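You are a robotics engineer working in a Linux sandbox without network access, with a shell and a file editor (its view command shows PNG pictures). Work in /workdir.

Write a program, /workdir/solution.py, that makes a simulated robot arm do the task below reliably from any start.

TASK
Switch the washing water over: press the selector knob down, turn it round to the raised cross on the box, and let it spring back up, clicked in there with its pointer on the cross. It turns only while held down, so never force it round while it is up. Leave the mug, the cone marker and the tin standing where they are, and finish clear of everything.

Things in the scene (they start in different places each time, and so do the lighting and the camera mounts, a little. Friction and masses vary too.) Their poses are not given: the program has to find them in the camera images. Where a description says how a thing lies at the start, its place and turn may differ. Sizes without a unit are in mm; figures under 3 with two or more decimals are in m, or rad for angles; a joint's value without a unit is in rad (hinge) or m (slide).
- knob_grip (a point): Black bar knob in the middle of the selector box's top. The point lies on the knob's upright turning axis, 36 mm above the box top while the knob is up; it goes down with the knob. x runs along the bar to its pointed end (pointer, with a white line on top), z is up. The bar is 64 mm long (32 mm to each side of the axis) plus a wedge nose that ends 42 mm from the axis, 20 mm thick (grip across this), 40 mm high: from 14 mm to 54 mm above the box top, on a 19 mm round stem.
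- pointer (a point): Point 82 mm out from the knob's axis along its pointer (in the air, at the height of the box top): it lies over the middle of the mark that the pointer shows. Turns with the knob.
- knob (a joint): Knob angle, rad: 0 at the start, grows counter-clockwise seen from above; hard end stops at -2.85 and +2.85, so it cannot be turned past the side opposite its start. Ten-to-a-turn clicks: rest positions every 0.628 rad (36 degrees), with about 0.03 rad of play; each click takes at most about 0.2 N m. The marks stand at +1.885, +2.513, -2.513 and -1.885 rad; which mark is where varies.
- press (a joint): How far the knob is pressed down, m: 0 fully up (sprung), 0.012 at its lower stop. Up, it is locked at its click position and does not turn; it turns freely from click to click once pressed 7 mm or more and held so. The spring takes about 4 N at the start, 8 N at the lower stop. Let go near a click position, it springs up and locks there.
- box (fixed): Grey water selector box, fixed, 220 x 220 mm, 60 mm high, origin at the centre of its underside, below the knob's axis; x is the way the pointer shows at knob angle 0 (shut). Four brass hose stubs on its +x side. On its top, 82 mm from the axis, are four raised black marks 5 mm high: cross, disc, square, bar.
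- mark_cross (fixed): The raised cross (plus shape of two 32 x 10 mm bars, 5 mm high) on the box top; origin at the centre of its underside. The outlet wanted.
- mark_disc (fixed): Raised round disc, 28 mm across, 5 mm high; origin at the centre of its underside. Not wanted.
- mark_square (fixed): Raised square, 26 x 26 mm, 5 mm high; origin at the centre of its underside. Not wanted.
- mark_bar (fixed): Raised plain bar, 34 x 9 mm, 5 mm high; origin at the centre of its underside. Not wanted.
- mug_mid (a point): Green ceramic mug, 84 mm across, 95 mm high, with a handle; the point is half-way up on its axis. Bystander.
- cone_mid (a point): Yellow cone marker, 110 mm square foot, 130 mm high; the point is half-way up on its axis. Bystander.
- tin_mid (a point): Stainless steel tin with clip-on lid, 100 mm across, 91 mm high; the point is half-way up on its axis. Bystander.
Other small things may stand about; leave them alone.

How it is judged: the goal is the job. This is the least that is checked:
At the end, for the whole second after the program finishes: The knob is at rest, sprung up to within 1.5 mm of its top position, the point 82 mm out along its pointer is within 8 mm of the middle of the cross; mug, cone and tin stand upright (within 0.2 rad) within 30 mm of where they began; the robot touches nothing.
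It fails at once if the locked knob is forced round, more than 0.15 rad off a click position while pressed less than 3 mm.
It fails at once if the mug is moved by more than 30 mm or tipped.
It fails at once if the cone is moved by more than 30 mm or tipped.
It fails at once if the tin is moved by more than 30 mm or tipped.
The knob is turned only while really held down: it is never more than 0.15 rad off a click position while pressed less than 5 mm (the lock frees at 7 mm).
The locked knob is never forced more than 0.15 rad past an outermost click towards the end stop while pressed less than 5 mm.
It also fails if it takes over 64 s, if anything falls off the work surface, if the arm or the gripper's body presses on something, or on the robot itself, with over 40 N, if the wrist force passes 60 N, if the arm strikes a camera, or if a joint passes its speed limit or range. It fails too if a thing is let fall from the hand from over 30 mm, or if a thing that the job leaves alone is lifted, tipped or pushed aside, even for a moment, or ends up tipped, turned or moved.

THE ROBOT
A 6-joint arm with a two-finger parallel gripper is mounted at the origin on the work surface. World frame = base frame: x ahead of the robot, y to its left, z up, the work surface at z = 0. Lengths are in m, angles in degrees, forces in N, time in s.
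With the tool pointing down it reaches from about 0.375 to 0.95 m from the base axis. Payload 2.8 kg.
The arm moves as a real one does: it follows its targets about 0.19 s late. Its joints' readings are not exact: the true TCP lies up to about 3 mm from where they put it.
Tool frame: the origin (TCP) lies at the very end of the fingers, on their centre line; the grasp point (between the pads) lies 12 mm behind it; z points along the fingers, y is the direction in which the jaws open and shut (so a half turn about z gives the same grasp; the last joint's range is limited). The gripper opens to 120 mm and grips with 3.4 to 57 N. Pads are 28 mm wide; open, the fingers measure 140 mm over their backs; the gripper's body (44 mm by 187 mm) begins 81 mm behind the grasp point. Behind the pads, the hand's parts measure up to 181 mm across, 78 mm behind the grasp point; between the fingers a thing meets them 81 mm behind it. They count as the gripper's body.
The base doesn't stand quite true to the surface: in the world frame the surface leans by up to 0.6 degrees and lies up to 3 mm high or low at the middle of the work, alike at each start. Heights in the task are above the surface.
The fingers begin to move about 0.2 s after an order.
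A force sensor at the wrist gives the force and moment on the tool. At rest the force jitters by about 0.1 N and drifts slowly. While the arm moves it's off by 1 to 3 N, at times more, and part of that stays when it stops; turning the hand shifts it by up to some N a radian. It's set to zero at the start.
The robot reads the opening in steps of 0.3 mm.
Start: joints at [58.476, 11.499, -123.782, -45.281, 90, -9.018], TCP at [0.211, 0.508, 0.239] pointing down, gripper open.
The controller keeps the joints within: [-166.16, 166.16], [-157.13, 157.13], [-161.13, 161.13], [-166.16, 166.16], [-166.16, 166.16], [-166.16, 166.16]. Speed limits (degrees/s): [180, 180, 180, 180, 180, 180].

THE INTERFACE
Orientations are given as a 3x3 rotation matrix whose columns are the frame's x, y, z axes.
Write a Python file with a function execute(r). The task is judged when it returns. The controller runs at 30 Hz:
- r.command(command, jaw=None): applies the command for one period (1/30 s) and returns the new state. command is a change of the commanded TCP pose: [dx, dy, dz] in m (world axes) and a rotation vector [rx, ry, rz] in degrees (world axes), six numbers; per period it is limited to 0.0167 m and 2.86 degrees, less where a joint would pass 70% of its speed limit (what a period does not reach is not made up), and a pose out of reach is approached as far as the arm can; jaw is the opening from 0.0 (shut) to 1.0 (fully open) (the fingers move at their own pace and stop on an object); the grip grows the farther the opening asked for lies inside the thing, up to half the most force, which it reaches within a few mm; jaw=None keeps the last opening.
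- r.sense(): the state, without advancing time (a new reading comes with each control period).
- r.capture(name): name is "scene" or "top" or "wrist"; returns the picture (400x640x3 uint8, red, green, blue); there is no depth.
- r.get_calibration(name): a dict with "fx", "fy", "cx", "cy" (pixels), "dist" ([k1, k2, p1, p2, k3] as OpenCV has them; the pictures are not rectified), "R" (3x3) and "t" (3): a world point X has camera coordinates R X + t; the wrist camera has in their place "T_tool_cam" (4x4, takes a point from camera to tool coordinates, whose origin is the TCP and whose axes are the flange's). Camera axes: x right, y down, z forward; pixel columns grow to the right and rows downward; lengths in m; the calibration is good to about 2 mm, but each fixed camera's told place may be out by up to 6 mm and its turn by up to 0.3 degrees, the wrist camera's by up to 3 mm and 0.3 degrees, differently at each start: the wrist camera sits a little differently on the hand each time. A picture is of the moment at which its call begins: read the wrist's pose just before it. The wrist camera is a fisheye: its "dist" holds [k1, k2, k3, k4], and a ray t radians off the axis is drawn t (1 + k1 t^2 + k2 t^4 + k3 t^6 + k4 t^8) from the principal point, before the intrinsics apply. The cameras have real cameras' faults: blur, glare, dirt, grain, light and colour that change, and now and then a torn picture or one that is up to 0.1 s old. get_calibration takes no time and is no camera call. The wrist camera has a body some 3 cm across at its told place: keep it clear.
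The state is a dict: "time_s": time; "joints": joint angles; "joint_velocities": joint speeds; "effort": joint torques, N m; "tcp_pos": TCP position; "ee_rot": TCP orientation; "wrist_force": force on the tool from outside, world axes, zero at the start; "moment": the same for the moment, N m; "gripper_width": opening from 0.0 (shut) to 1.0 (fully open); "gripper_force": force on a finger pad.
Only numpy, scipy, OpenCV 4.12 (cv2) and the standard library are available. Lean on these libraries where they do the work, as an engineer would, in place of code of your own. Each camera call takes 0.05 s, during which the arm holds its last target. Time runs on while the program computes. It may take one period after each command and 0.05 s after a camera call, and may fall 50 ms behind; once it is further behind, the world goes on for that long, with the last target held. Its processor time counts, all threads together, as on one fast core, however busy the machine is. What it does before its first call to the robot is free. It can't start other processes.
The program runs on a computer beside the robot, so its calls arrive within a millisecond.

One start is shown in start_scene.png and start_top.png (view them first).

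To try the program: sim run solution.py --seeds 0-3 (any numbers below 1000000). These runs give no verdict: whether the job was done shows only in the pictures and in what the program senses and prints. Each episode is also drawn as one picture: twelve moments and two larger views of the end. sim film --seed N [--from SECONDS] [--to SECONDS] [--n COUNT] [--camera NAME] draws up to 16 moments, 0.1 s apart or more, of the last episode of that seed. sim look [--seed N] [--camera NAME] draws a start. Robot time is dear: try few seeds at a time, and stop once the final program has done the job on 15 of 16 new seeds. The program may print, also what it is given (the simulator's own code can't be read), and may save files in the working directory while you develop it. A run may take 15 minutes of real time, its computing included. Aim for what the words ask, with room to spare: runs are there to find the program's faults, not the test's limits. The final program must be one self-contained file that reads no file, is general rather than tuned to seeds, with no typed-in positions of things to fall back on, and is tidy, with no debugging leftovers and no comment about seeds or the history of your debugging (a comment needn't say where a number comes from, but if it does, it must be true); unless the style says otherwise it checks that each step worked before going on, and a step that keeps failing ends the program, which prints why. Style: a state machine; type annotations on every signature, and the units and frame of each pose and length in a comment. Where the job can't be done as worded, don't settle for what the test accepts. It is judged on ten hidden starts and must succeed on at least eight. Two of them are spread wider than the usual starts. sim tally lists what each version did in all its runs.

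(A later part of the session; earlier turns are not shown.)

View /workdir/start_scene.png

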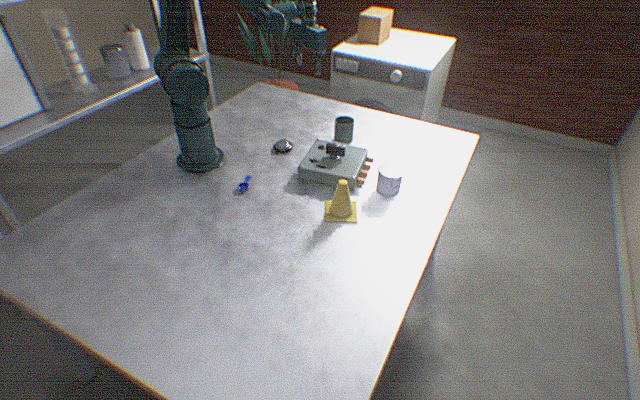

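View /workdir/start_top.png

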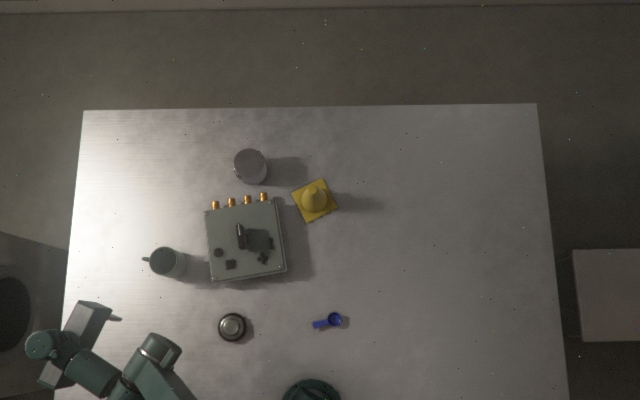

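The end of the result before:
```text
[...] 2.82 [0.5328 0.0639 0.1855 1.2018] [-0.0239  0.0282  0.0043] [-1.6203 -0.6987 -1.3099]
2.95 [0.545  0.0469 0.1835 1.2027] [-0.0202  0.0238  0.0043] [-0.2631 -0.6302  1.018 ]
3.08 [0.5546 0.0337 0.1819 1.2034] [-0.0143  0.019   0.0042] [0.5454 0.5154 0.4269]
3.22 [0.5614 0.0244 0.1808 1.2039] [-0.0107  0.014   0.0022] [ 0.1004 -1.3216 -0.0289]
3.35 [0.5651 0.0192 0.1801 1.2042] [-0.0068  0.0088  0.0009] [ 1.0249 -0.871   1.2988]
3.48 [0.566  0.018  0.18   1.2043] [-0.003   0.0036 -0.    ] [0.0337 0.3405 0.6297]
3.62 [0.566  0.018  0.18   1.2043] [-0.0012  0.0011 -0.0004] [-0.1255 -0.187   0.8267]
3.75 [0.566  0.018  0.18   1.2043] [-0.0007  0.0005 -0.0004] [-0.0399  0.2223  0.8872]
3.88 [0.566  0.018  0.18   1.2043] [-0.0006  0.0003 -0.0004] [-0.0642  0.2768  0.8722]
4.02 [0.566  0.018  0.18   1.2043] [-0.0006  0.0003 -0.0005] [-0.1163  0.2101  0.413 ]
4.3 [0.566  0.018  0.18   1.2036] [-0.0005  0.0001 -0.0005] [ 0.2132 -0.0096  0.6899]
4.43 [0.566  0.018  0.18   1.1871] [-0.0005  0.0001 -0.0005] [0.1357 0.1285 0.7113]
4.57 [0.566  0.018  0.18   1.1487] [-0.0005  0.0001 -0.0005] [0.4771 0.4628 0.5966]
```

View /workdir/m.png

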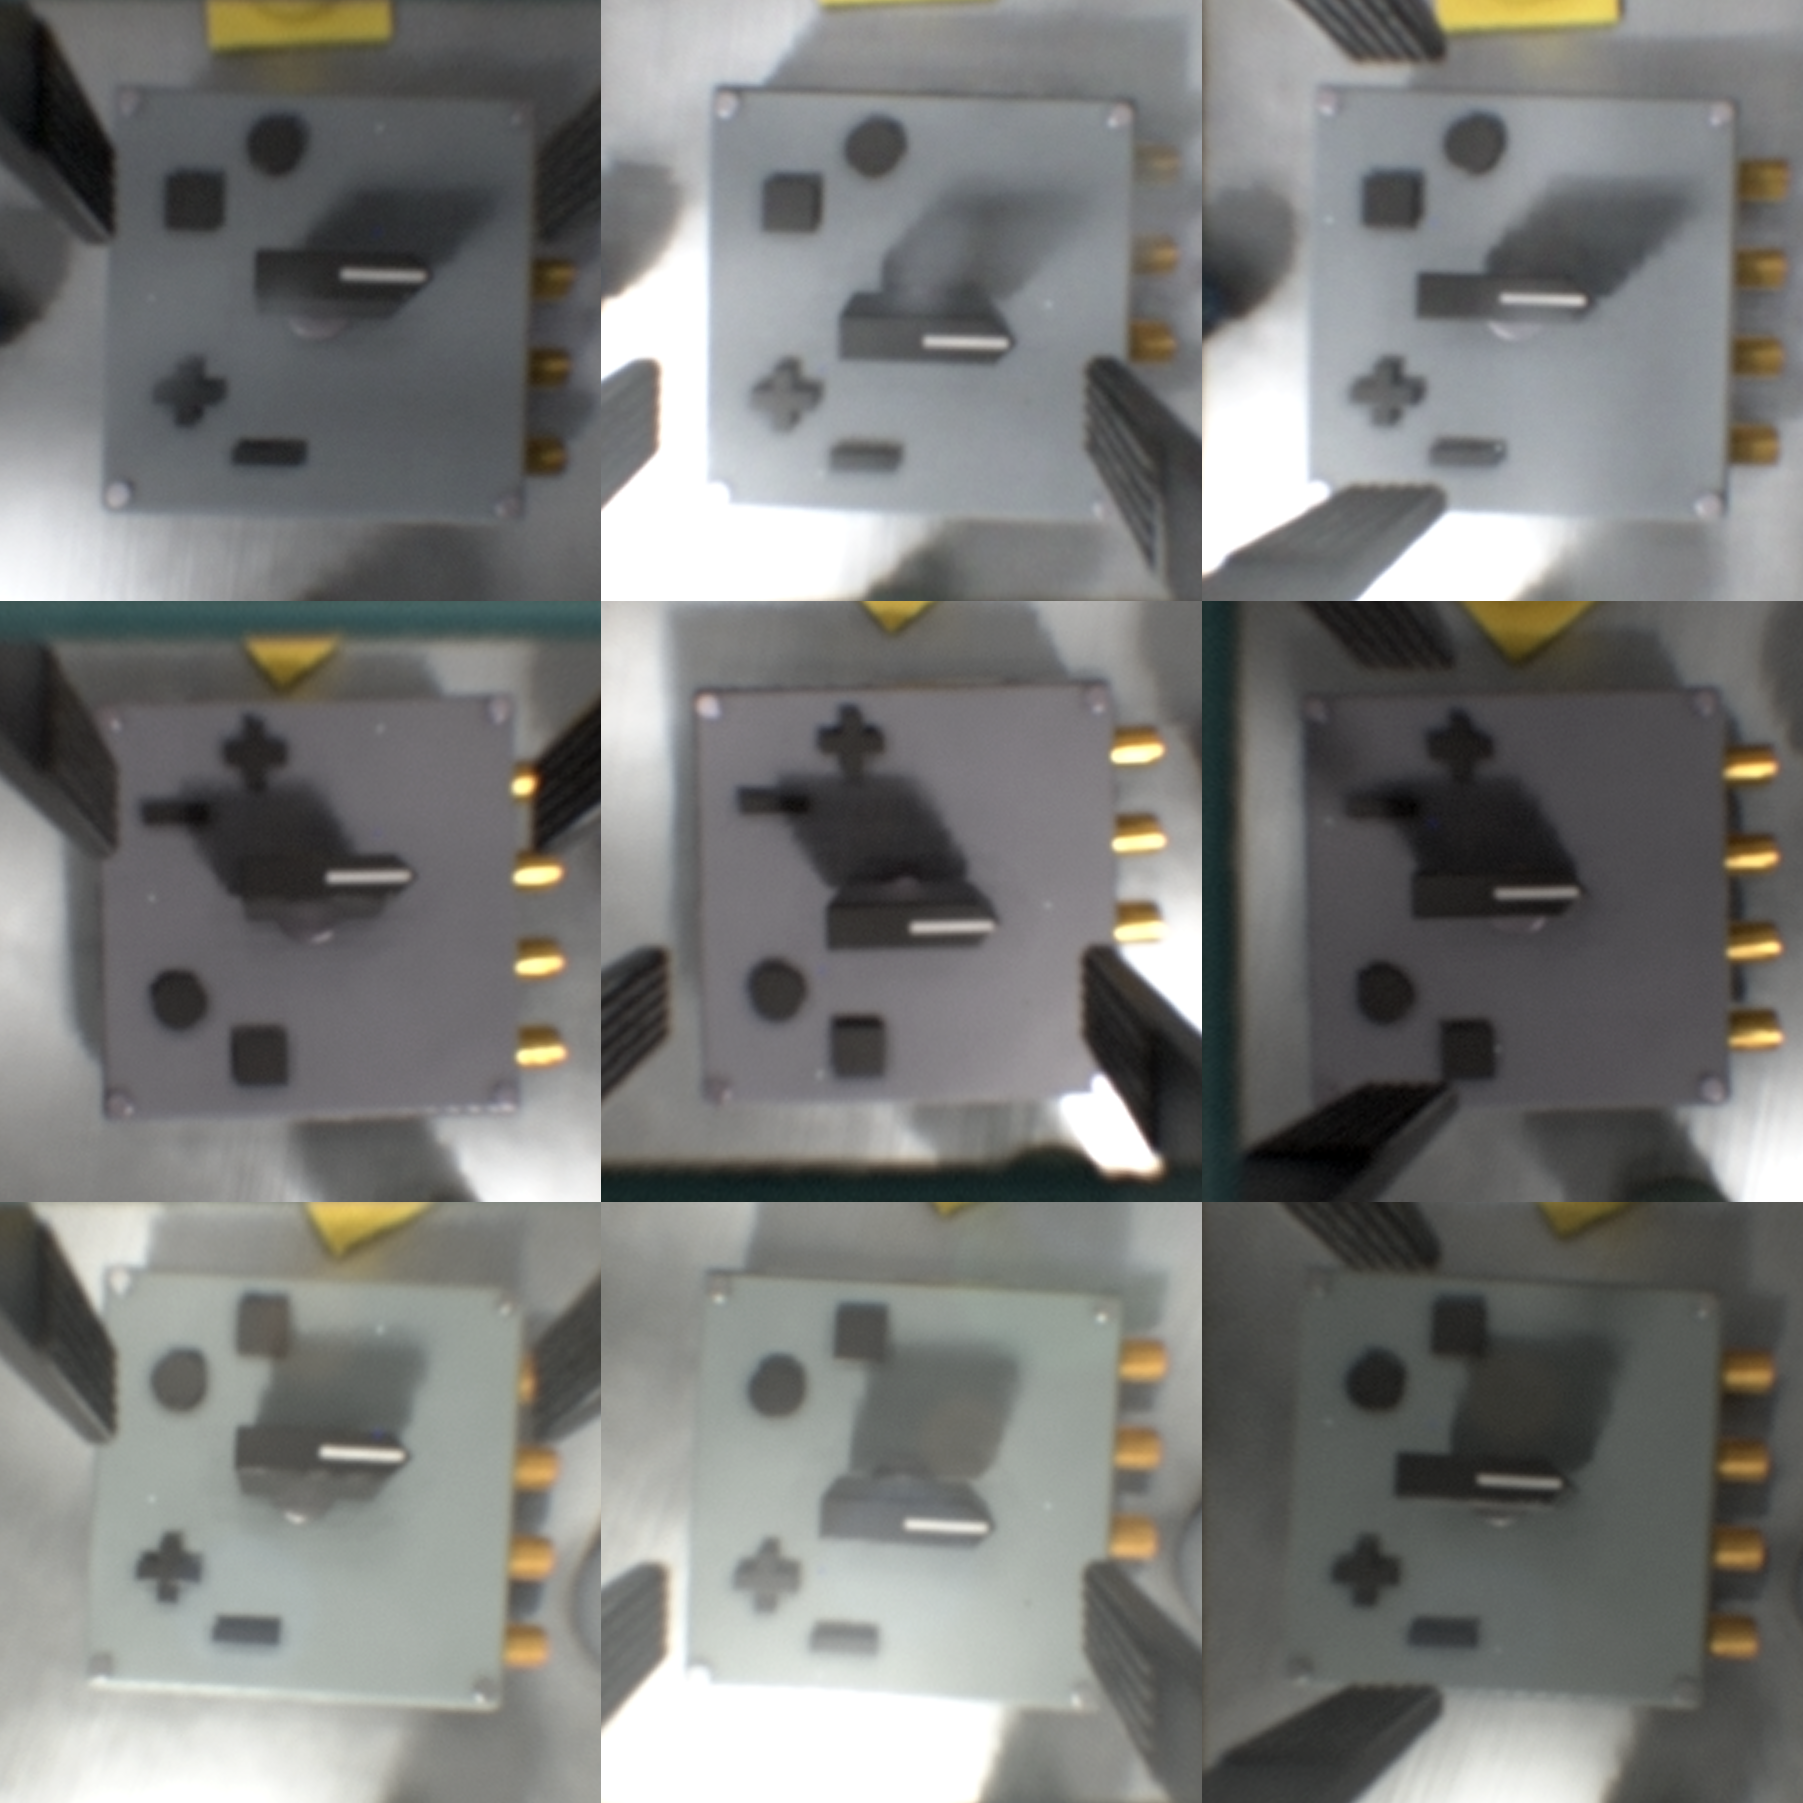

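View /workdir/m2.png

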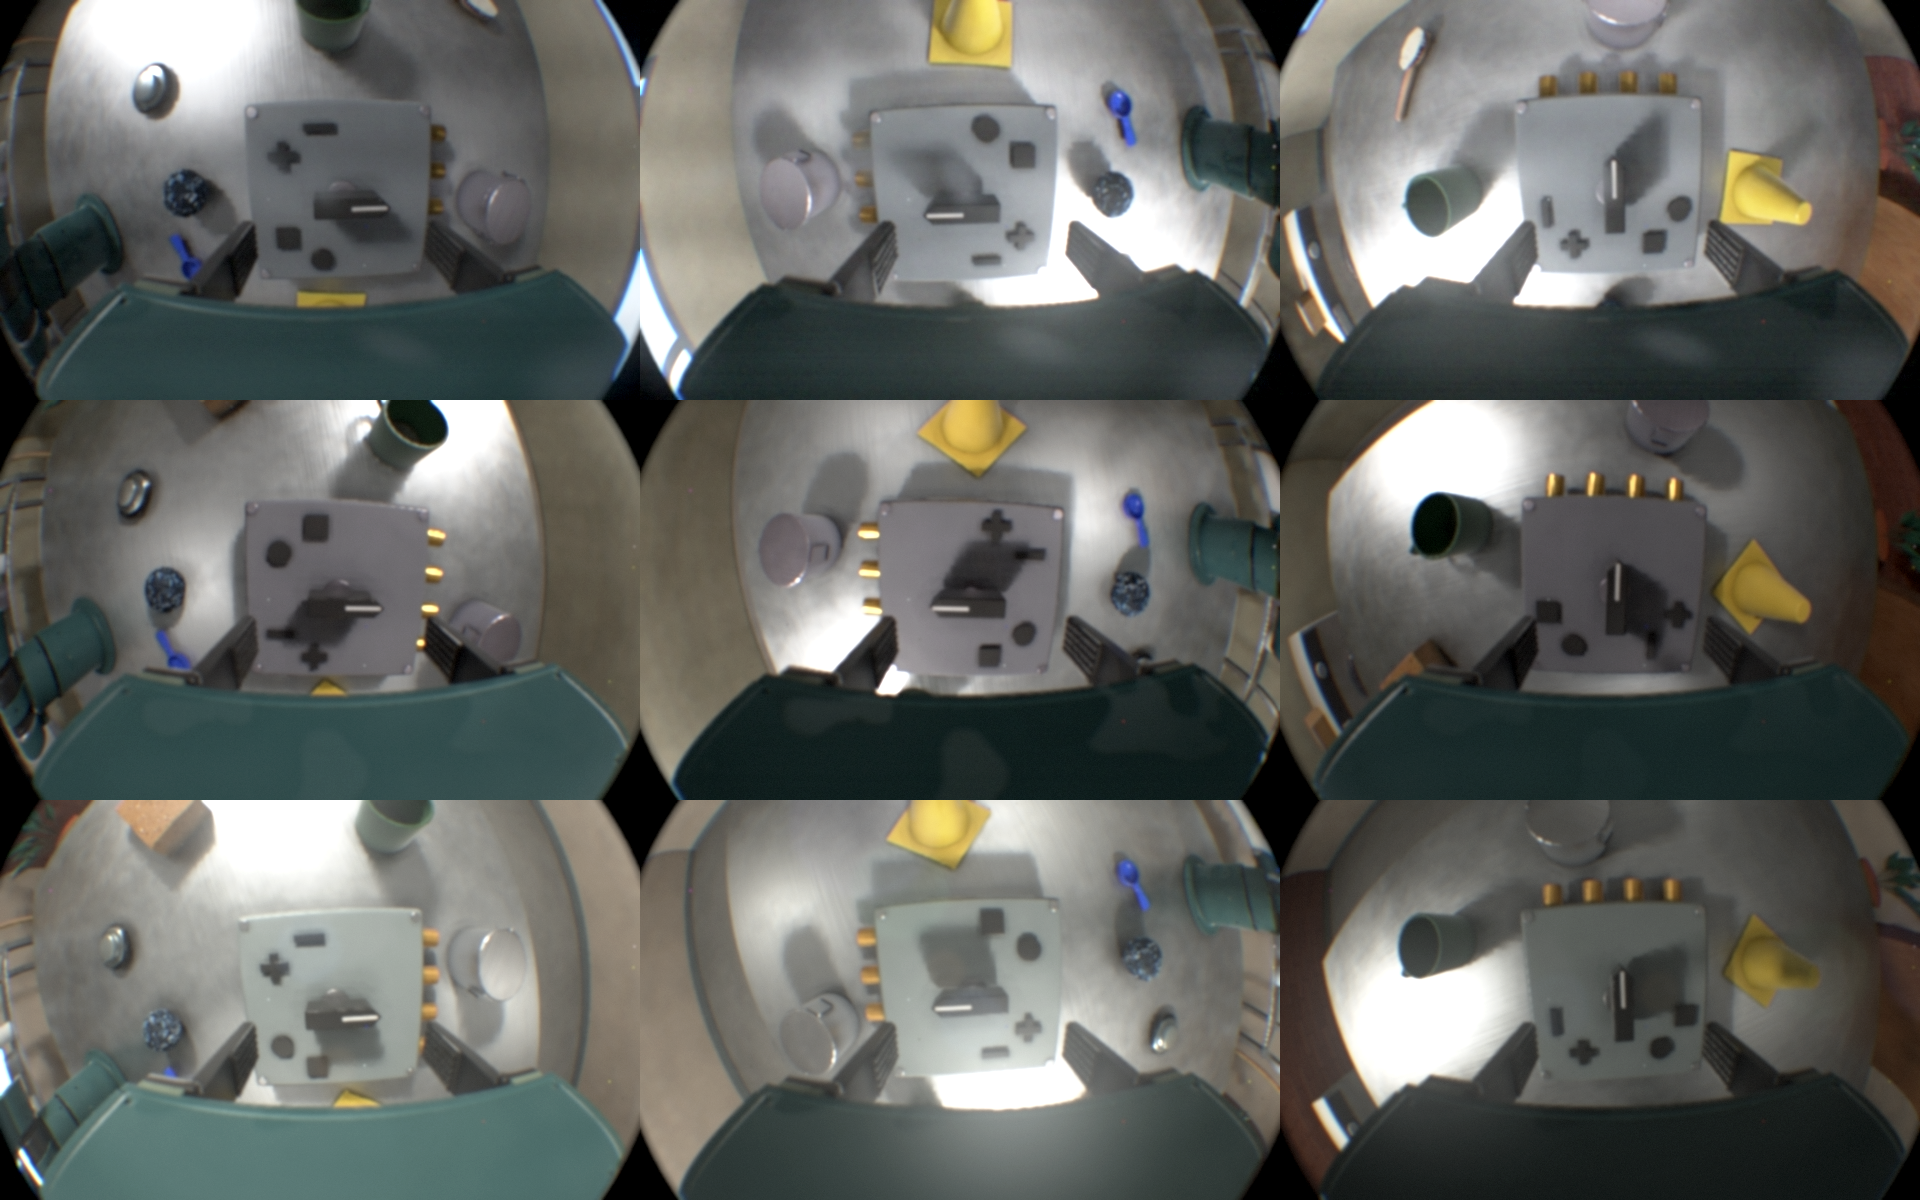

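```bash
cd /workdir; cat > solution.py <<'E'
"""Press the selector knob down, turn it to the raised cross and let it click in there.

The top camera finds the box. Two wrist views, half a turn apart, give the knob's axis
(the camera's mounting error cancels between them) and tell the marks apart. The hand
then grips the knob, presses it onto its lower stop, turns it under force control and
lets go; a last wrist view checks the result.

Units are m, rad, N and s unless a comment says otherwise. Frames:
  world: the robot's base, z up.
  box:   origin under the knob's axis, x along the pointer at knob angle 0, z up.
A yaw is the angle of a frame's x axis about world z, counter-clockwise from world x.
"""
from dataclasses import dataclass
from enum import Enum, auto
from typing import Any, Callable

import cv2
import numpy as np
from scipy.optimize import linear_sum_assignment
from scipy.spatial.transform import Rotation

Array = np.ndarray

# The selector: m and rad, box frame.
BOX_TOP = 0.060
MARK_Z = BOX_TOP + 0.0025  # half-way up the marks
KNOB_TOP = BOX_TOP + 0.054
KNOB_THICKNESS = 0.020
CLICK = 2 * np.pi / 10
SLOT_ANGLES = CLICK * np.array([3, 4, -4, -3])  # where marks stand
SLOTS = 0.082 * np.column_stack([np.cos(SLOT_ANGLES), np.sin(SLOT_ANGLES)])
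STUBS = np.array([[0.122, y] for y in (-0.072, -0.024, 0.024, 0.072)])
LINE_MIDDLE = 0.020  # from the axis to the middle of the knob's white line
SHAPES = ("cross", "disc", "square", "bar")

# The robot.
PERIOD = 1 / 30  # s
JAW_SPAN = 0.120  # m
LAST_JOINT_LIMIT = np.radians(166.0)
SPEED = 0.35  # m/s, peak in free space
YAW_SPEED = np.radians(80)  # rad/s, peak in free space

# The plan.
HOVER_Z = 0.180  # m, world: TCP height that clears everything on the surface
GRIP_Z = BOX_TOP + 0.030  # m, world: TCP height for gripping the raised knob
APPROACH_OPENING = 0.056  # m
STOP_FORCE = 12.0  # N: more than the spring gives, so the knob is on its lower stop
HOLD_FORCE = 13.0  # N: keeps the knob on its lower stop while it turns
TURN_SPEED = np.radians(45)  # rad/s, peak
MAX_TRIES = 3  # failures of one state that end the program
LAST_START = 50.0  # s: no new grip is begun after this


class StepFailed(Exception):
    """A step's check did not pass."""


def wrap(angle: float) -> float:
    """The same angle in [-pi, pi), rad."""
    return (angle + np.pi) % (2 * np.pi) - np.pi


def rot2(angle: float) -> Array:
    """2x2 rotation by an angle in rad."""
    return np.array([[np.cos(angle), -np.sin(angle)], [np.sin(angle), np.cos(angle)]])


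def ease(duration: float) -> Array:
    """Share of a move done after each period. The peak rate is 1 / duration (s)."""
    ramp = 0.5  # s
    cruise = max(round(duration / PERIOD), 1)
    rate = np.convolve(np.ones(cruise), np.hanning(round(ramp / PERIOD)))
    return np.cumsum(rate) / rate.sum()


# ---------------------------------------------------------------- vision


@dataclass
class Pose2:
    """An upright frame."""

    xy: Array  # m, world
    yaw: float  # rad, world

    def to_world(self, points: Array) -> Array:
        """Points (m) of this frame in world x, y."""
        return self.xy + points @ rot2(self.yaw).T


@dataclass
class View:
    """A picture with the camera it was taken by."""

    image: Array  # RGB, float32
    calibration: dict[str, Any]
    world_to_camera: Array  # 3x4, m
    fisheye: bool

    def centre(self) -> Array:
        """The camera's place, m, world."""
        return -self.world_to_camera[:, :3].T @ self.world_to_camera[:, 3]

    def plan(self, frame: Pose2, z: float, half: float, step: float) -> Array:
        """The picture redrawn on the level plane at world height z (m).

        Pixel (column, row) shows the point (column, row) * step - half of the frame, m.
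        """
        pixel_to_world = np.zeros((4, 3))
        pixel_to_world[:2, :2] = rot2(frame.yaw) * step
        pixel_to_world[:, 2] = [*frame.to_world(np.array([-half, -half])), z, 1.0]
        camera_to_pixel = np.linalg.inv(self.world_to_camera @ pixel_to_world)
        c = self.calibration
        matrix = np.array([[c["fx"], 0, c["cx"]], [0, c["fy"], c["cy"]], [0, 0, 1]])
        size = round(2 * half / step) + 1
        lens = cv2.fisheye if self.fisheye else cv2
        maps = lens.initUndistortRectifyMap(
            matrix, np.asarray(c["dist"], float), np.eye(3), camera_to_pixel,
            (size, size), cv2.CV_32FC1)
        return cv2.remap(self.image, *maps, cv2.INTER_LINEAR)


def blur(image: Array, sigma: float) -> Array:
    """Gaussian blur, sigma in pixels."""
    return cv2.GaussianBlur(image, (0, 0), sigma)


def round_kernel(size: int) -> Array:
    """Round structuring element, size in pixels."""
    return cv2.getStructuringElement(cv2.MORPH_ELLIPSE, (size, size))


def find_box(view: View) -> Pose2:
    """Rough box frame from the top camera: dark marks and knob beside brass stubs."""
    step, half, rim = 0.003, 0.75, 52  # m per pixel, m, pixels
    area = Pose2(np.array([0.6, 0.0]), 0.0)  # a square round all that is in reach ahead
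    plan = view.plan(area, MARK_Z, half, step) + 4
    kernel = round_kernel(15)
    dark = cv2.morphologyEx(blur(np.log(plan.mean(2)), 0.7), cv2.MORPH_BLACKHAT, kernel)
    brass = cv2.morphologyEx(blur(np.log(plan[..., 0] / plan[..., 2]), 1.0),
                             cv2.MORPH_TOPHAT, kernel)
    dark, brass = (np.log(np.clip(blur(m, 1.3), 0.03, 0.5) / 0.03) for m in (dark, brass))
    parts = [(dark, p) for p in (*SLOTS, np.zeros(2))] + [(brass, p) for p in STUBS]

    end = len(plan) - rim
    best_score, best = 0.0, area
    for yaw in np.radians(np.arange(-180, 180, 3)):
        total = np.zeros((end - rim, end - rim), np.float32)
        for evidence, point in parts:
            i, j = np.rint(rot2(yaw) @ point / step).astype(int)
            total += evidence[rim + j:end + j, rim + i:end + i]
        _, peak, _, pixel = cv2.minMaxLoc(total)
        if peak / len(parts) > best_score:
            best_score = peak / len(parts)
            best = Pose2(area.to_world((np.array(pixel) + rim) * step - half), yaw)
    if best_score < 1.7:
        raise StepFailed(f"no selector box in the top picture (score {best_score:.2f})")
    return best


def gradient(image: Array) -> Array:
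    """Two-channel gradient of a grey image, per pixel."""
    return np.dstack(np.gradient(image)).astype(np.float32)


def outline(shape: str, half: float, step: float) -> Array:
    """Gradient of a dark mark on a light ground, scaled to a total length of 1.

    The patch reaches half (m) to each side of the mark, at step m per pixel.
    """
    axis = np.abs(np.linspace(-half, half, round(2 * half / step) + 1))
    x, y = np.meshgrid(axis, axis)
    outside = {  # m: how far a point lies outside the mark
        "cross": np.minimum(np.maximum(x - 0.016, y - 0.005), np.maximum(x - 0.005, y - 0.016)),
        "disc": np.hypot(x, y) - 0.014,
        "square": np.maximum(x, y) - 0.013,
        "bar": np.maximum(x - 0.017, y - 0.0045),
    }[shape]
    edges = gradient(blur(np.clip(outside / step + 0.5, 0, 1), 0.001 / step))
    return edges / np.linalg.norm(edges, axis=2).sum()


def match_marks(view: View, box: Pose2) -> tuple[Array, Array]:
    """Try each shape near each slot, going by edge direction so that shadows matter little.

    Returns scores [slot, shape] up to 1, and places [slot, shape, 2] in m, box frame.
    """
    step, half, patch, search = 0.0005, 0.13, 0.021, 0.022  # m
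    edges = gradient(blur(np.log(view.plan(box, MARK_Z, half, step).mean(2) + 4), 1.5))
    edges /= np.hypot(np.linalg.norm(edges, axis=2, keepdims=True), 0.015)
    templates = [outline(shape, patch, step) for shape in SHAPES]
    reach = round((patch + search) / step)
    scores, places = np.zeros((4, 4)), np.zeros((4, 4, 2))
    for slot, point in enumerate(SLOTS):
        i, j = np.rint((point + half) / step).astype(int)
        window = edges[j - reach:j + reach + 1, i - reach:i + reach + 1]
        for shape, template in enumerate(templates):
            _, scores[slot, shape], _, pixel = cv2.minMaxLoc(
                cv2.matchTemplate(window, template, cv2.TM_CCORR))
            places[slot, shape] = (np.array([i, j]) + pixel) * step - half - search
    return scores, places


def read_box(views: list[View], rough: Pose2) -> tuple[Pose2, float]:
    """The box frame, and the cross's knob angle (rad), from opposite wrist views."""
    matches = [match_marks(view, rough) for view in views]
    scores = np.mean([score for score, _ in matches], axis=0)
    slots, shapes = linear_sum_assignment(scores, maximize=True)
    cross = int(np.flatnonzero(shapes == SHAPES.index("cross"))[0])
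    others = scores.copy()
    others[cross, SHAPES.index("cross")] = -np.inf
    lead = scores[slots, shapes].sum() - others[linear_sum_assignment(others, maximize=True)].sum()
    if lead < 0.15:
        raise StepFailed(f"cannot tell which mark is the cross (lead {lead:.2f})")

    fits = []
    for _, places in matches:
        fit, agree = cv2.estimateAffinePartial2D(
            SLOTS * 1000, places[slots, shapes] * 1000, ransacReprojThreshold=2.5)  # mm
        if fit is None or agree.sum() < 3:
            raise StepFailed("the marks seen do not fit the box")
        fits.append(fit)
    fit = np.mean(fits, axis=0)
    box = Pose2(rough.to_world(fit[:, 2] / 1000), rough.yaw + np.arctan2(fit[1, 0], fit[0, 0]))
    return box, float(SLOT_ANGLES[cross])


def read_knob(view: View, box: Pose2) -> Pose2:
    """The knob's frame from its white line, taking the knob to be fully up."""
    step, half = 0.0005, 0.055  # m
    grey = blur(view.plan(box, KNOB_TOP, half, step).mean(2), 1.0)
    ridge = cv2.morphologyEx(grey, cv2.MORPH_TOPHAT, round_kernel(19))
    for level in (0.5, 0.35, 0.2):
        count, labels = cv2.connectedComponents((ridge > level * ridge.max()).astype(np.uint8))
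        for label in range(1, count):
            points = np.argwhere(labels == label)[:, ::-1] * step - half  # m, box frame
            if len(points) < 100:
                continue
            middle = points.mean(0)
            spread, axes = np.linalg.eigh(np.cov(points.T))
            width, length = np.sqrt(12 * spread)
            along = axes[:, 1] * np.sign(axes[:, 1] @ middle)
            axis = middle - LINE_MIDDLE * along
            if 0.028 < length < 0.044 and width < 0.008 and np.linalg.norm(axis) < 0.010:
                return Pose2(box.to_world(axis), box.yaw + np.arctan2(along[1], along[0]))
    raise StepFailed("the knob's white line is not to be seen")


# ---------------------------------------------------------------- motion


def pointing_down(yaw: float) -> Rotation:
    """World orientation of the tool pointing down at a yaw (rad)."""
    return Rotation.from_euler("xz", [np.pi, yaw])


class Arm:
    """The robot with its tool pointing down; keeps track of the commanded pose."""

    def __init__(self, robot: Any) -> None:
        self.robot = robot
        self.state: dict[str, Any] = robot.sense()
        self.force_zero = np.zeros(3)  # N, world
        self.torque_zero = 0.0  # N m about world z
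        self.target, self.target_yaw = self.position, self.yaw  # m and rad, world

    @property
    def position(self) -> Array:
        """TCP position, m, world."""
        return np.array(self.state["tcp_pos"])

    @property
    def base_angle(self) -> float:
        """First joint, rad: the tool's yaw when the last joint is in mid-range."""
        return float(np.radians(self.state["joints"][0]))

    @property
    def yaw(self) -> float:
        """Tool yaw, rad, world; not wrapped, so that it tells where the last joint is."""
        return self.base_angle - float(np.radians(self.state["joints"][5]))

    @property
    def opening(self) -> float:
        """Gap between the pads, m."""
        return self.state["gripper_width"] * JAW_SPAN

    @property
    def force(self) -> Array:
        """Force on the tool since the last tare, N, world."""
        return self.state["wrist_force"] - self.force_zero

    @property
    def torque(self) -> float:
        """Moment on the tool about world z since the last tare, N m."""
        return self.state["moment"][2] - self.torque_zero

    def step(self, shift: Array = np.zeros(3), turn: float = 0.0) -> None:
        """One period: shift the target (m, world) and turn it about world z (rad)."""
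        self.target = self.target + shift
        self.target_yaw += turn
        self.state = self.robot.command([*shift, 0.0, 0.0, np.degrees(turn)])

    def set_jaw(self, opening: float) -> None:
        """Order an opening (m) without waiting for the fingers."""
        self.state = self.robot.command(np.zeros(6), jaw=opening / JAW_SPAN)

    def wait(self, duration: float) -> None:
        """Hold the target for a time (s)."""
        for _ in range(round(duration / PERIOD)):
            self.step()

    def await_opening(self, opening: float) -> None:
        """Wait until the fingers have got to an opening (m) that was ordered."""
        for _ in range(round(3.0 / PERIOD)):
            if abs(self.opening - opening) < 0.003:
                return
            self.step()
        raise StepFailed(f"the fingers stopped at {self.opening * 1000:.0f} mm")

    def tare(self) -> None:
        """Zero the force and torque; the tool must be at rest and touch nothing."""
        readings = []
        for _ in range(6):
            self.step()
            readings.append([*self.state["wrist_force"], self.state["moment"][2]])
        mean = np.mean(readings, axis=0)
        self.force_zero, self.torque_zero = mean[:3], mean[3]

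    def move(self, goal: Array, yaw: float, speed: float = SPEED,
             max_force: float = np.inf) -> None:
        """Free move to a TCP position (m, world) and yaw (rad), sweeping round the base.

        Fails if the force passes max_force (N) or the arm does not get there.
        """
        for _ in range(3):
            self._sweep(goal, yaw, speed, max_force)
            self.wait(0.5)
            self.target, self.target_yaw = self.position, self.yaw
            miss = np.linalg.norm(goal - self.position)
            askew = pointing_down(yaw) * Rotation.from_matrix(self.state["ee_rot"]).inv()
            if miss < 0.002 and askew.magnitude() < 0.005:
                return
            self.state = self.robot.command([0, 0, 0, *askew.as_rotvec(degrees=True)[:2], 0])
        raise StepFailed(f"the arm stopped {miss * 1000:.0f} mm from its goal")

    def _sweep(self, goal: Array, yaw: float, speed: float, max_force: float) -> None:
        """Lead the target to the goal (m, rad, world), evenly in cylinder coordinates."""
        start, end = (np.array([np.hypot(*p[:2]), np.arctan2(p[1], p[0]), p[2], a])
                      for p, a in ((self.target, self.target_yaw), (goal, yaw)))
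        duration = max(np.linalg.norm(goal - self.target) / speed,
                       abs(yaw - self.target_yaw) / YAW_SPEED)
        for share in ease(duration):
            radius, bearing, z, angle = start + share * (end - start)
            point = np.array([radius * np.cos(bearing), radius * np.sin(bearing), z])
            self.step(point - self.target, angle - self.target_yaw)
            if np.linalg.norm(self.force) > max_force:
                raise StepFailed("the hand met something on its way")

    def look(self, camera: str) -> View:
        """The median of three pictures, against grain and torn frames; needs a still arm."""
        calibration = self.robot.get_calibration(camera)
        state = self.robot.sense()
        image = np.median([self.robot.capture(camera) for _ in range(3)], axis=0)
        on_wrist = camera == "wrist"
        if on_wrist:
            tool = np.eye(4)  # tool to world, m
            tool[:3, :3], tool[:3, 3] = state["ee_rot"], state["tcp_pos"]
            world_to_camera = np.linalg.inv(tool @ calibration["T_tool_cam"])[:3]
        else:
            world_to_camera = np.column_stack([calibration["R"], calibration["t"]])
        return View(image.astype(np.float32), calibration, world_to_camera, on_wrist)


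# ---------------------------------------------------------------- the job


class State(Enum):
    FIND_BOX = auto()
    SURVEY = auto()
    APPROACH = auto()
    GRIP = auto()
    PRESS = auto()
    TURN = auto()
    RELEASE = auto()
    VERIFY = auto()
    DONE = auto()


@dataclass
class Station:
    """A pose that the knob was seen from before it was touched."""

    position: Array  # TCP, m, world
    yaw: float  # tool, rad, world
    knob_xy: Array  # where the raised knob's axis appeared to be, m, world


class Job:
    """The state machine: each handler checks its own step and returns the next state."""

    def __init__(self, robot: Any) -> None:
        self.arm = Arm(robot)
        self.box = Pose2(np.zeros(2), 0.0)  # set by FIND_BOX, refined by SURVEY
        self.stations: list[Station] = []
        self.cross_angle = 0.0  # rad: the knob angle wanted
        self.knob_angle = 0.0  # rad: the click that the knob was last seen at
        self.grip_yaw = 0.0  # rad, world: tool yaw when gripping the knob at that click

    def run(self) -> None:
        """Work through the states, backing off and trying again after a failure."""
        handlers: dict[State, Callable[[], State]] = {
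            State.FIND_BOX: self.find_box, State.SURVEY: self.survey,
            State.APPROACH: self.approach, State.GRIP: self.grip,
            State.PRESS: self.press, State.TURN: self.turn,
            State.RELEASE: self.release, State.VERIFY: self.verify,
        }
        failures = dict.fromkeys(State, 0)
        state = State.FIND_BOX
        while state is not State.DONE:
            try:
                state = handlers[state]()
            except StepFailed as failure:
                print(f"{state.name} failed: {failure}")
                failures[state] += 1
                try:
                    self.back_off()
                except StepFailed as stuck:
                    print(f"Giving up, cannot get clear: {stuck}")
                    return
                if failures[state] >= MAX_TRIES:
                    print(f"Giving up: {state.name} keeps failing.")
                    return
                if self.arm.state["time_s"] > LAST_START:
                    print("Giving up: no time for another try.")
                    return
                state = State.FIND_BOX if not self.stations else State.SURVEY
        print("Done: the knob is up with its pointer on the cross.")

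    def over_knob(self, z: float) -> Array:
        """The point on the knob's axis at world height z; m, world."""
        return np.array([*self.box.xy, z])

    def find_box(self) -> State:
        self.box = find_box(self.arm.look("top"))
        return State.SURVEY

    def survey(self) -> State:
        """Look at the box from both sides of the knob's bar."""
        arm = self.arm
        hover = self.over_knob(HOVER_Z)
        arm.set_jaw(JAW_SPAN)  # open fingers stay out of the way of the marks
        base = arm.base_angle + np.arctan2(hover[1], hover[0]) - np.arctan2(*arm.position[1::-1])
        side = np.clip((self.box.yaw + np.pi / 2 - base) % np.pi,
                       np.radians(25), np.radians(155))
        yaws = sorted((base + side, base + side - np.pi), key=lambda yaw: abs(yaw - arm.yaw))
        views = []
        for yaw in yaws:
            arm.move(hover, yaw)
            views.append(arm.look("wrist"))
        self.box, self.cross_angle = read_box(views, self.box)
        knobs = [read_knob(view, self.box) for view in views]
        clicks = {round(wrap(knob.yaw - self.box.yaw) / CLICK) for knob in knobs}
        if len(clicks) > 1:
            raise StepFailed("the two views disagree about the knob's angle")
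        self.knob_angle = clicks.pop() * CLICK
        if not self.stations:
            self.stations = [Station(hover, yaw, knob.xy) for yaw, knob in zip(yaws, knobs)]
        return State.APPROACH

    def approach(self) -> State:
        """Straddle the bar, in the way that leaves the last joint most room for the turn."""
        arm = self.arm
        turn = self.cross_angle - self.knob_angle
        half_way = self.box.yaw + self.knob_angle + turn / 2 - arm.base_angle
        self.grip_yaw = arm.base_angle + wrap(2 * half_way) / 2 - turn / 2
        arm.set_jaw(APPROACH_OPENING)
        arm.move(self.over_knob(KNOB_TOP + 0.045), self.grip_yaw)
        arm.await_opening(APPROACH_OPENING)
        arm.tare()
        arm.move(self.over_knob(GRIP_Z), self.grip_yaw, speed=0.05, max_force=10.0)
        return State.GRIP

    def give_way(self) -> Array:
        """This period's level shift (m, world) that eases a side load off the knob's stem."""
        side = self.arm.force[:2]
        load = side - np.clip(side, -1.5, 1.5)  # N, less what may be sensor error
        return np.array([*np.clip(1e-4 * load, -0.004, 0.004), 0.0]) * PERIOD

    def grip(self) -> State:
        arm = self.arm
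        arm.tare()
        arm.set_jaw(0.0)
        held = 0
        for _ in range(round(3.0 / PERIOD)):
            arm.step(self.give_way())
            on_bar = abs(arm.opening - KNOB_THICKNESS) < 0.003
            held = held + 1 if on_bar and arm.state["gripper_force"] > 15.0 else 0
            if held * PERIOD > 0.4:
                return State.PRESS
        raise StepFailed(f"no firm hold on the bar (opening {arm.opening * 1000:.0f} mm)")

    def press(self) -> State:
        """Push down until the lower stop is felt at about the depth where it should be."""
        arm = self.arm
        top = arm.position[2]  # m, world
        firm = 0
        while firm < 4:
            depth = top - arm.target[2]  # m
            if depth > 0.019:
                raise StepFailed("no lower stop felt: the fingers slip")
            speed = 0.012 if depth < 0.0105 else 0.002  # m/s
            firm = firm + 1 if arm.force[2] > STOP_FORCE else 0
            arm.step(self.give_way() - [0, 0, 0 if firm else speed * PERIOD])
        depth = top - arm.position[2]
        if depth < 0.009:
            raise StepFailed(f"the knob stuck {depth * 1000:.1f} mm down")
        return State.TURN

    def turn_held(self, yaw: float, guarded: bool) -> None:
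        """Turn the tool to a yaw (rad, world) while keeping the knob on its lower stop."""
        arm = self.arm
        start, floor = arm.target_yaw, arm.target[2] - 0.006  # rad and m, world
        shares = ease(abs(yaw - start) / TURN_SPEED)
        for share in (*shares, *np.ones(round(0.4 / PERIOD))):
            rise = np.clip(1e-4 * (arm.force[2] - HOLD_FORCE), -0.002, 0.002) * PERIOD
            rise = max(rise, floor - arm.target[2])
            arm.step(self.give_way() + [0, 0, rise],
                     start + share * (yaw - start) - arm.target_yaw)
            if guarded and (abs(arm.torque) > 0.8 or np.linalg.norm(arm.force) > 40.0):
                raise StepFailed(f"the knob resists ({arm.torque:.2f} N m, "
                                 f"{np.linalg.norm(arm.force):.0f} N)")

    def turn(self) -> State:
        arm = self.arm
        goal = self.grip_yaw + self.cross_angle - self.knob_angle  # rad, world
        try:
            self.turn_held(goal, guarded=True)
            if abs(arm.yaw - goal) > 0.03:
                raise StepFailed(f"the hand stopped {abs(arm.yaw - goal):.2f} rad from the cross")
        except StepFailed:
            # The knob may only be let go at a click.
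            clicks = np.trunc((arm.yaw - self.grip_yaw) / CLICK)
            self.turn_held(self.grip_yaw + clicks * CLICK, guarded=False)
            raise
        return State.RELEASE

    def back_off(self) -> None:
        """If the hand is down at the knob, open it and rise straight to the hover height."""
        arm = self.arm
        if arm.position[2] > HOVER_Z - 0.01:
            return
        arm.set_jaw(APPROACH_OPENING)
        arm.await_opening(APPROACH_OPENING)
        arm.move(np.array([*arm.target[:2], HOVER_Z]), arm.target_yaw, speed=0.15)

    def release(self) -> State:
        self.back_off()
        return State.VERIFY

    def verify(self) -> State:
        """See the knob from a pose used before: it must point at the cross and be as high."""
        arm = self.arm
        station = min(self.stations, key=lambda s: abs(s.yaw - arm.yaw))
        arm.move(station.position, station.yaw)
        view = arm.look("wrist")
        knob = read_knob(view, self.box)
        error = wrap(knob.yaw - self.box.yaw - self.cross_angle)
        # A knob that is lower than before appears shifted towards the camera.
        sight = view.centre() - [*station.knob_xy, KNOB_TOP]  # m, world
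        sunk = (knob.xy - station.knob_xy) @ sight[:2] * sight[2] / (sight[:2] @ sight[:2])
        print(f"Pointer {error:+.3f} rad off the cross, knob {sunk * 1000:+.1f} mm below its top.")
        if abs(error) > 0.08 or sunk > 0.004:
            raise StepFailed("the knob has not clicked in at the cross")
        return State.DONE


def execute(r: Any) -> None:
    Job(r).run()
E
cat > off.py <<'E'
import solution as S, pickle,glob,numpy as np,time,sys
np.set_printoptions(precision=2,suppress=True,linewidth=150)
def wv(D,v):
    T=np.eye(4);T[:3,3],T[:3,:3]=v[0][0];c=D['cal']['wrist']
    return S.View(np.median([x[1] for x in v],0).astype(np.float32),c,np.linalg.inv(T@c['T_tool_cam'])[:3],True)
for f in sorted(glob.glob('d/h_*')):
    D=pickle.load(open(f,'rb'));c=D['cal']['top'];t=time.time()
    b=S.find_box(S.View(np.median(D['top'],0).astype(np.float32),c,np.c_[c['R'],c['t']],False));print(f,b.xy*1e3,b.yaw,time.time()-t)
    V=[wv(D,v) for v in D['views']];t=time.time()
    box,a=S.read_box(V[:2],b);print(box.xy*1e3,box.yaw,a,time.time()-t)
    for v in V:
        print(S.match_marks(v,b)[0].ravel())
        k=S.read_knob(v,box);b1,_=S.read_box([v],b);print('  knob',S.rot2(-box.yaw)@(k.xy-box.xy)*1e3,round(k.yaw-box.yaw,3),'box',S.rot2(-box.yaw)@(b1.xy-box.xy)*1e3,round(b1.yaw-box.yaw,3))
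E
python3 off.py
```

```text
d/h_0.503_0.036.pkl [504.  36.] -0.10471975511965978 0.21123385429382324
[513.79  34.81] -0.07946208545448853 2.5132741228718345 0.21062254905700684
[0.51 0.49 0.43 0.89 0.73 0.74 0.63 0.52 0.34 0.8  0.9  0.56 0.52 0.95 0.84 0.44]
  knob [-0.13  1.48] 0.001 box [ 0.91 -1.35] -0.006
[0.47 0.57 0.46 0.81 0.65 0.63 0.46 0.6  0.33 0.73 0.84 0.56 0.44 0.9  0.78 0.39]
  knob [-2.1   4.53] -0.0 box [-0.91  1.35] 0.006
[0.41 0.44 0.39 0.74 0.74 0.64 0.51 0.54 0.37 0.83 0.89 0.53 0.43 0.9  0.8  0.42]
  knob [-0.77  1.84] 0.009 box [-1.15 -1.6 ] -0.01
d/h_0.539_0.018.pkl [537.  18.] -0.15707963267948966 0.15924406051635742
[540.95  16.06] -0.1747759234978072 -1.8849555921538759 0.17097854614257812
[0.34 0.83 0.91 0.53 0.45 0.95 0.83 0.44 0.51 0.68 0.52 0.93 0.8  0.74 0.51 0.64]
  knob [1.72 4.  ] 0.004 box [0.47 2.75] 0.005
[0.38 0.78 0.87 0.72 0.47 0.95 0.83 0.44 0.52 0.63 0.52 0.89 0.76 0.69 0.51 0.61]
  knob [-0.39  0.25] -0.006 box [-0.47 -2.75] -0.005
[0.4  0.82 0.89 0.61 0.47 0.93 0.82 0.42 0.5  0.72 0.61 0.8  0.72 0.72 0.52 0.48]
  knob [3.45 1.46] -0.006 box [ 2.79 -0.74] 0.002
d/h_0.566_0.018.pkl [567.  18.] -0.3665191429188092 0.17253851890563965
[563.29   8.32] -0.31335058781275993 2.5132741228718345 0.18827176094055176
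[0.48 0.5  0.42 0.81 0.81 0.73 0.55 0.63 0.39 0.87 0.79 0.39 0.35 0.65 0.74 0.46]
  knob [0.6 1.2] 0.002 box [ 1.02 -1.97] 0.004
[0.43 0.47 0.43 0.76 0.62 0.57 0.48 0.56 0.45 0.91 0.8  0.34 0.33 0.79 0.87 0.44]
  knob [-0.01  6.54] -0.003 box [-1.02  1.97] -0.004
[0.48 0.51 0.45 0.8  0.81 0.75 0.58 0.61 0.53 0.95 0.85 0.49 0.43 0.79 0.9  0.59]
  knob [-2.21  3.02] 0.009 box [-2.4   0.19] -0.002
```

```bash
cd /workdir; cat > off2.py <<'E'
exec(open('off.py').read().split('for f in')[0])
import cv2
rows=[]
for f in sorted(glob.glob('d/h_*')):
    D=pickle.load(open(f,'rb'));b=S.Pose2(D['b'][1:3],D['b'][3]);V=[wv(D,v) for v in D['views']]
    box,a=S.read_box(V[:2],b)
    P=[]
    for v in V[:2]:
        s,p=S.match_marks(v,box);i,j=S.linear_sum_assignment(s,maximize=True);P.append(p[i,j])
    print(j,((np.mean(P,0)-S.SLOTS)*1e3).tolist())
    row=[]
    for z,half in((.06,.125),(.114,.0625)):
      st=half/300
      im=np.mean([v.plan(box,z,half,st) for v in V[:2]],0);im=(im/np.percentile(im,98)*255).clip(0,255).astype(np.uint8).copy()
      px=lambda p:tuple(np.rint((np.array(p)+half)/st).astype(int).tolist())
      cv2.rectangle(im,px((-.11,-.11)),px((.11,.11)),(255,0,0));cv2.rectangle(im,px((-.032,-.01)),px((.042,.01)),(255,0,0));cv2.drawMarker(im,px((0,0)),(0,255,0))
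      for p in S.SLOTS: cv2.drawMarker(im,px(p),(0,255,0))
      row.append(im)
    rows.append(np.vstack(row))
cv2.imwrite('m.png',np.hstack(rows)[...,::-1])
E
python3 off2.py
```

View /workdir/m.png

```text
[3 0 2 1] [[0.33939353874568035, -1.2366343362025938], [0.8393935387456808, -0.6983906879828028], [0.33939353874568035, 0.1983906879828093], [-0.1606064612543201, 0.9866343362025937]]
[2 1 3 0] [[0.33939353874568035, -1.2366343362025938], [1.089393538745681, -0.6983906879828028], [2.339393538745682, 1.1983906879828101], [0.33939353874568035, 0.9866343362026075]]
[3 0 1 2] [[0.8393935387456808, -1.9866343362025947], [1.089393538745681, -1.1983906879828032], [1.5893935387456815, 1.6983906879828106], [0.8393935387456808, 1.4866343362025942]]
```

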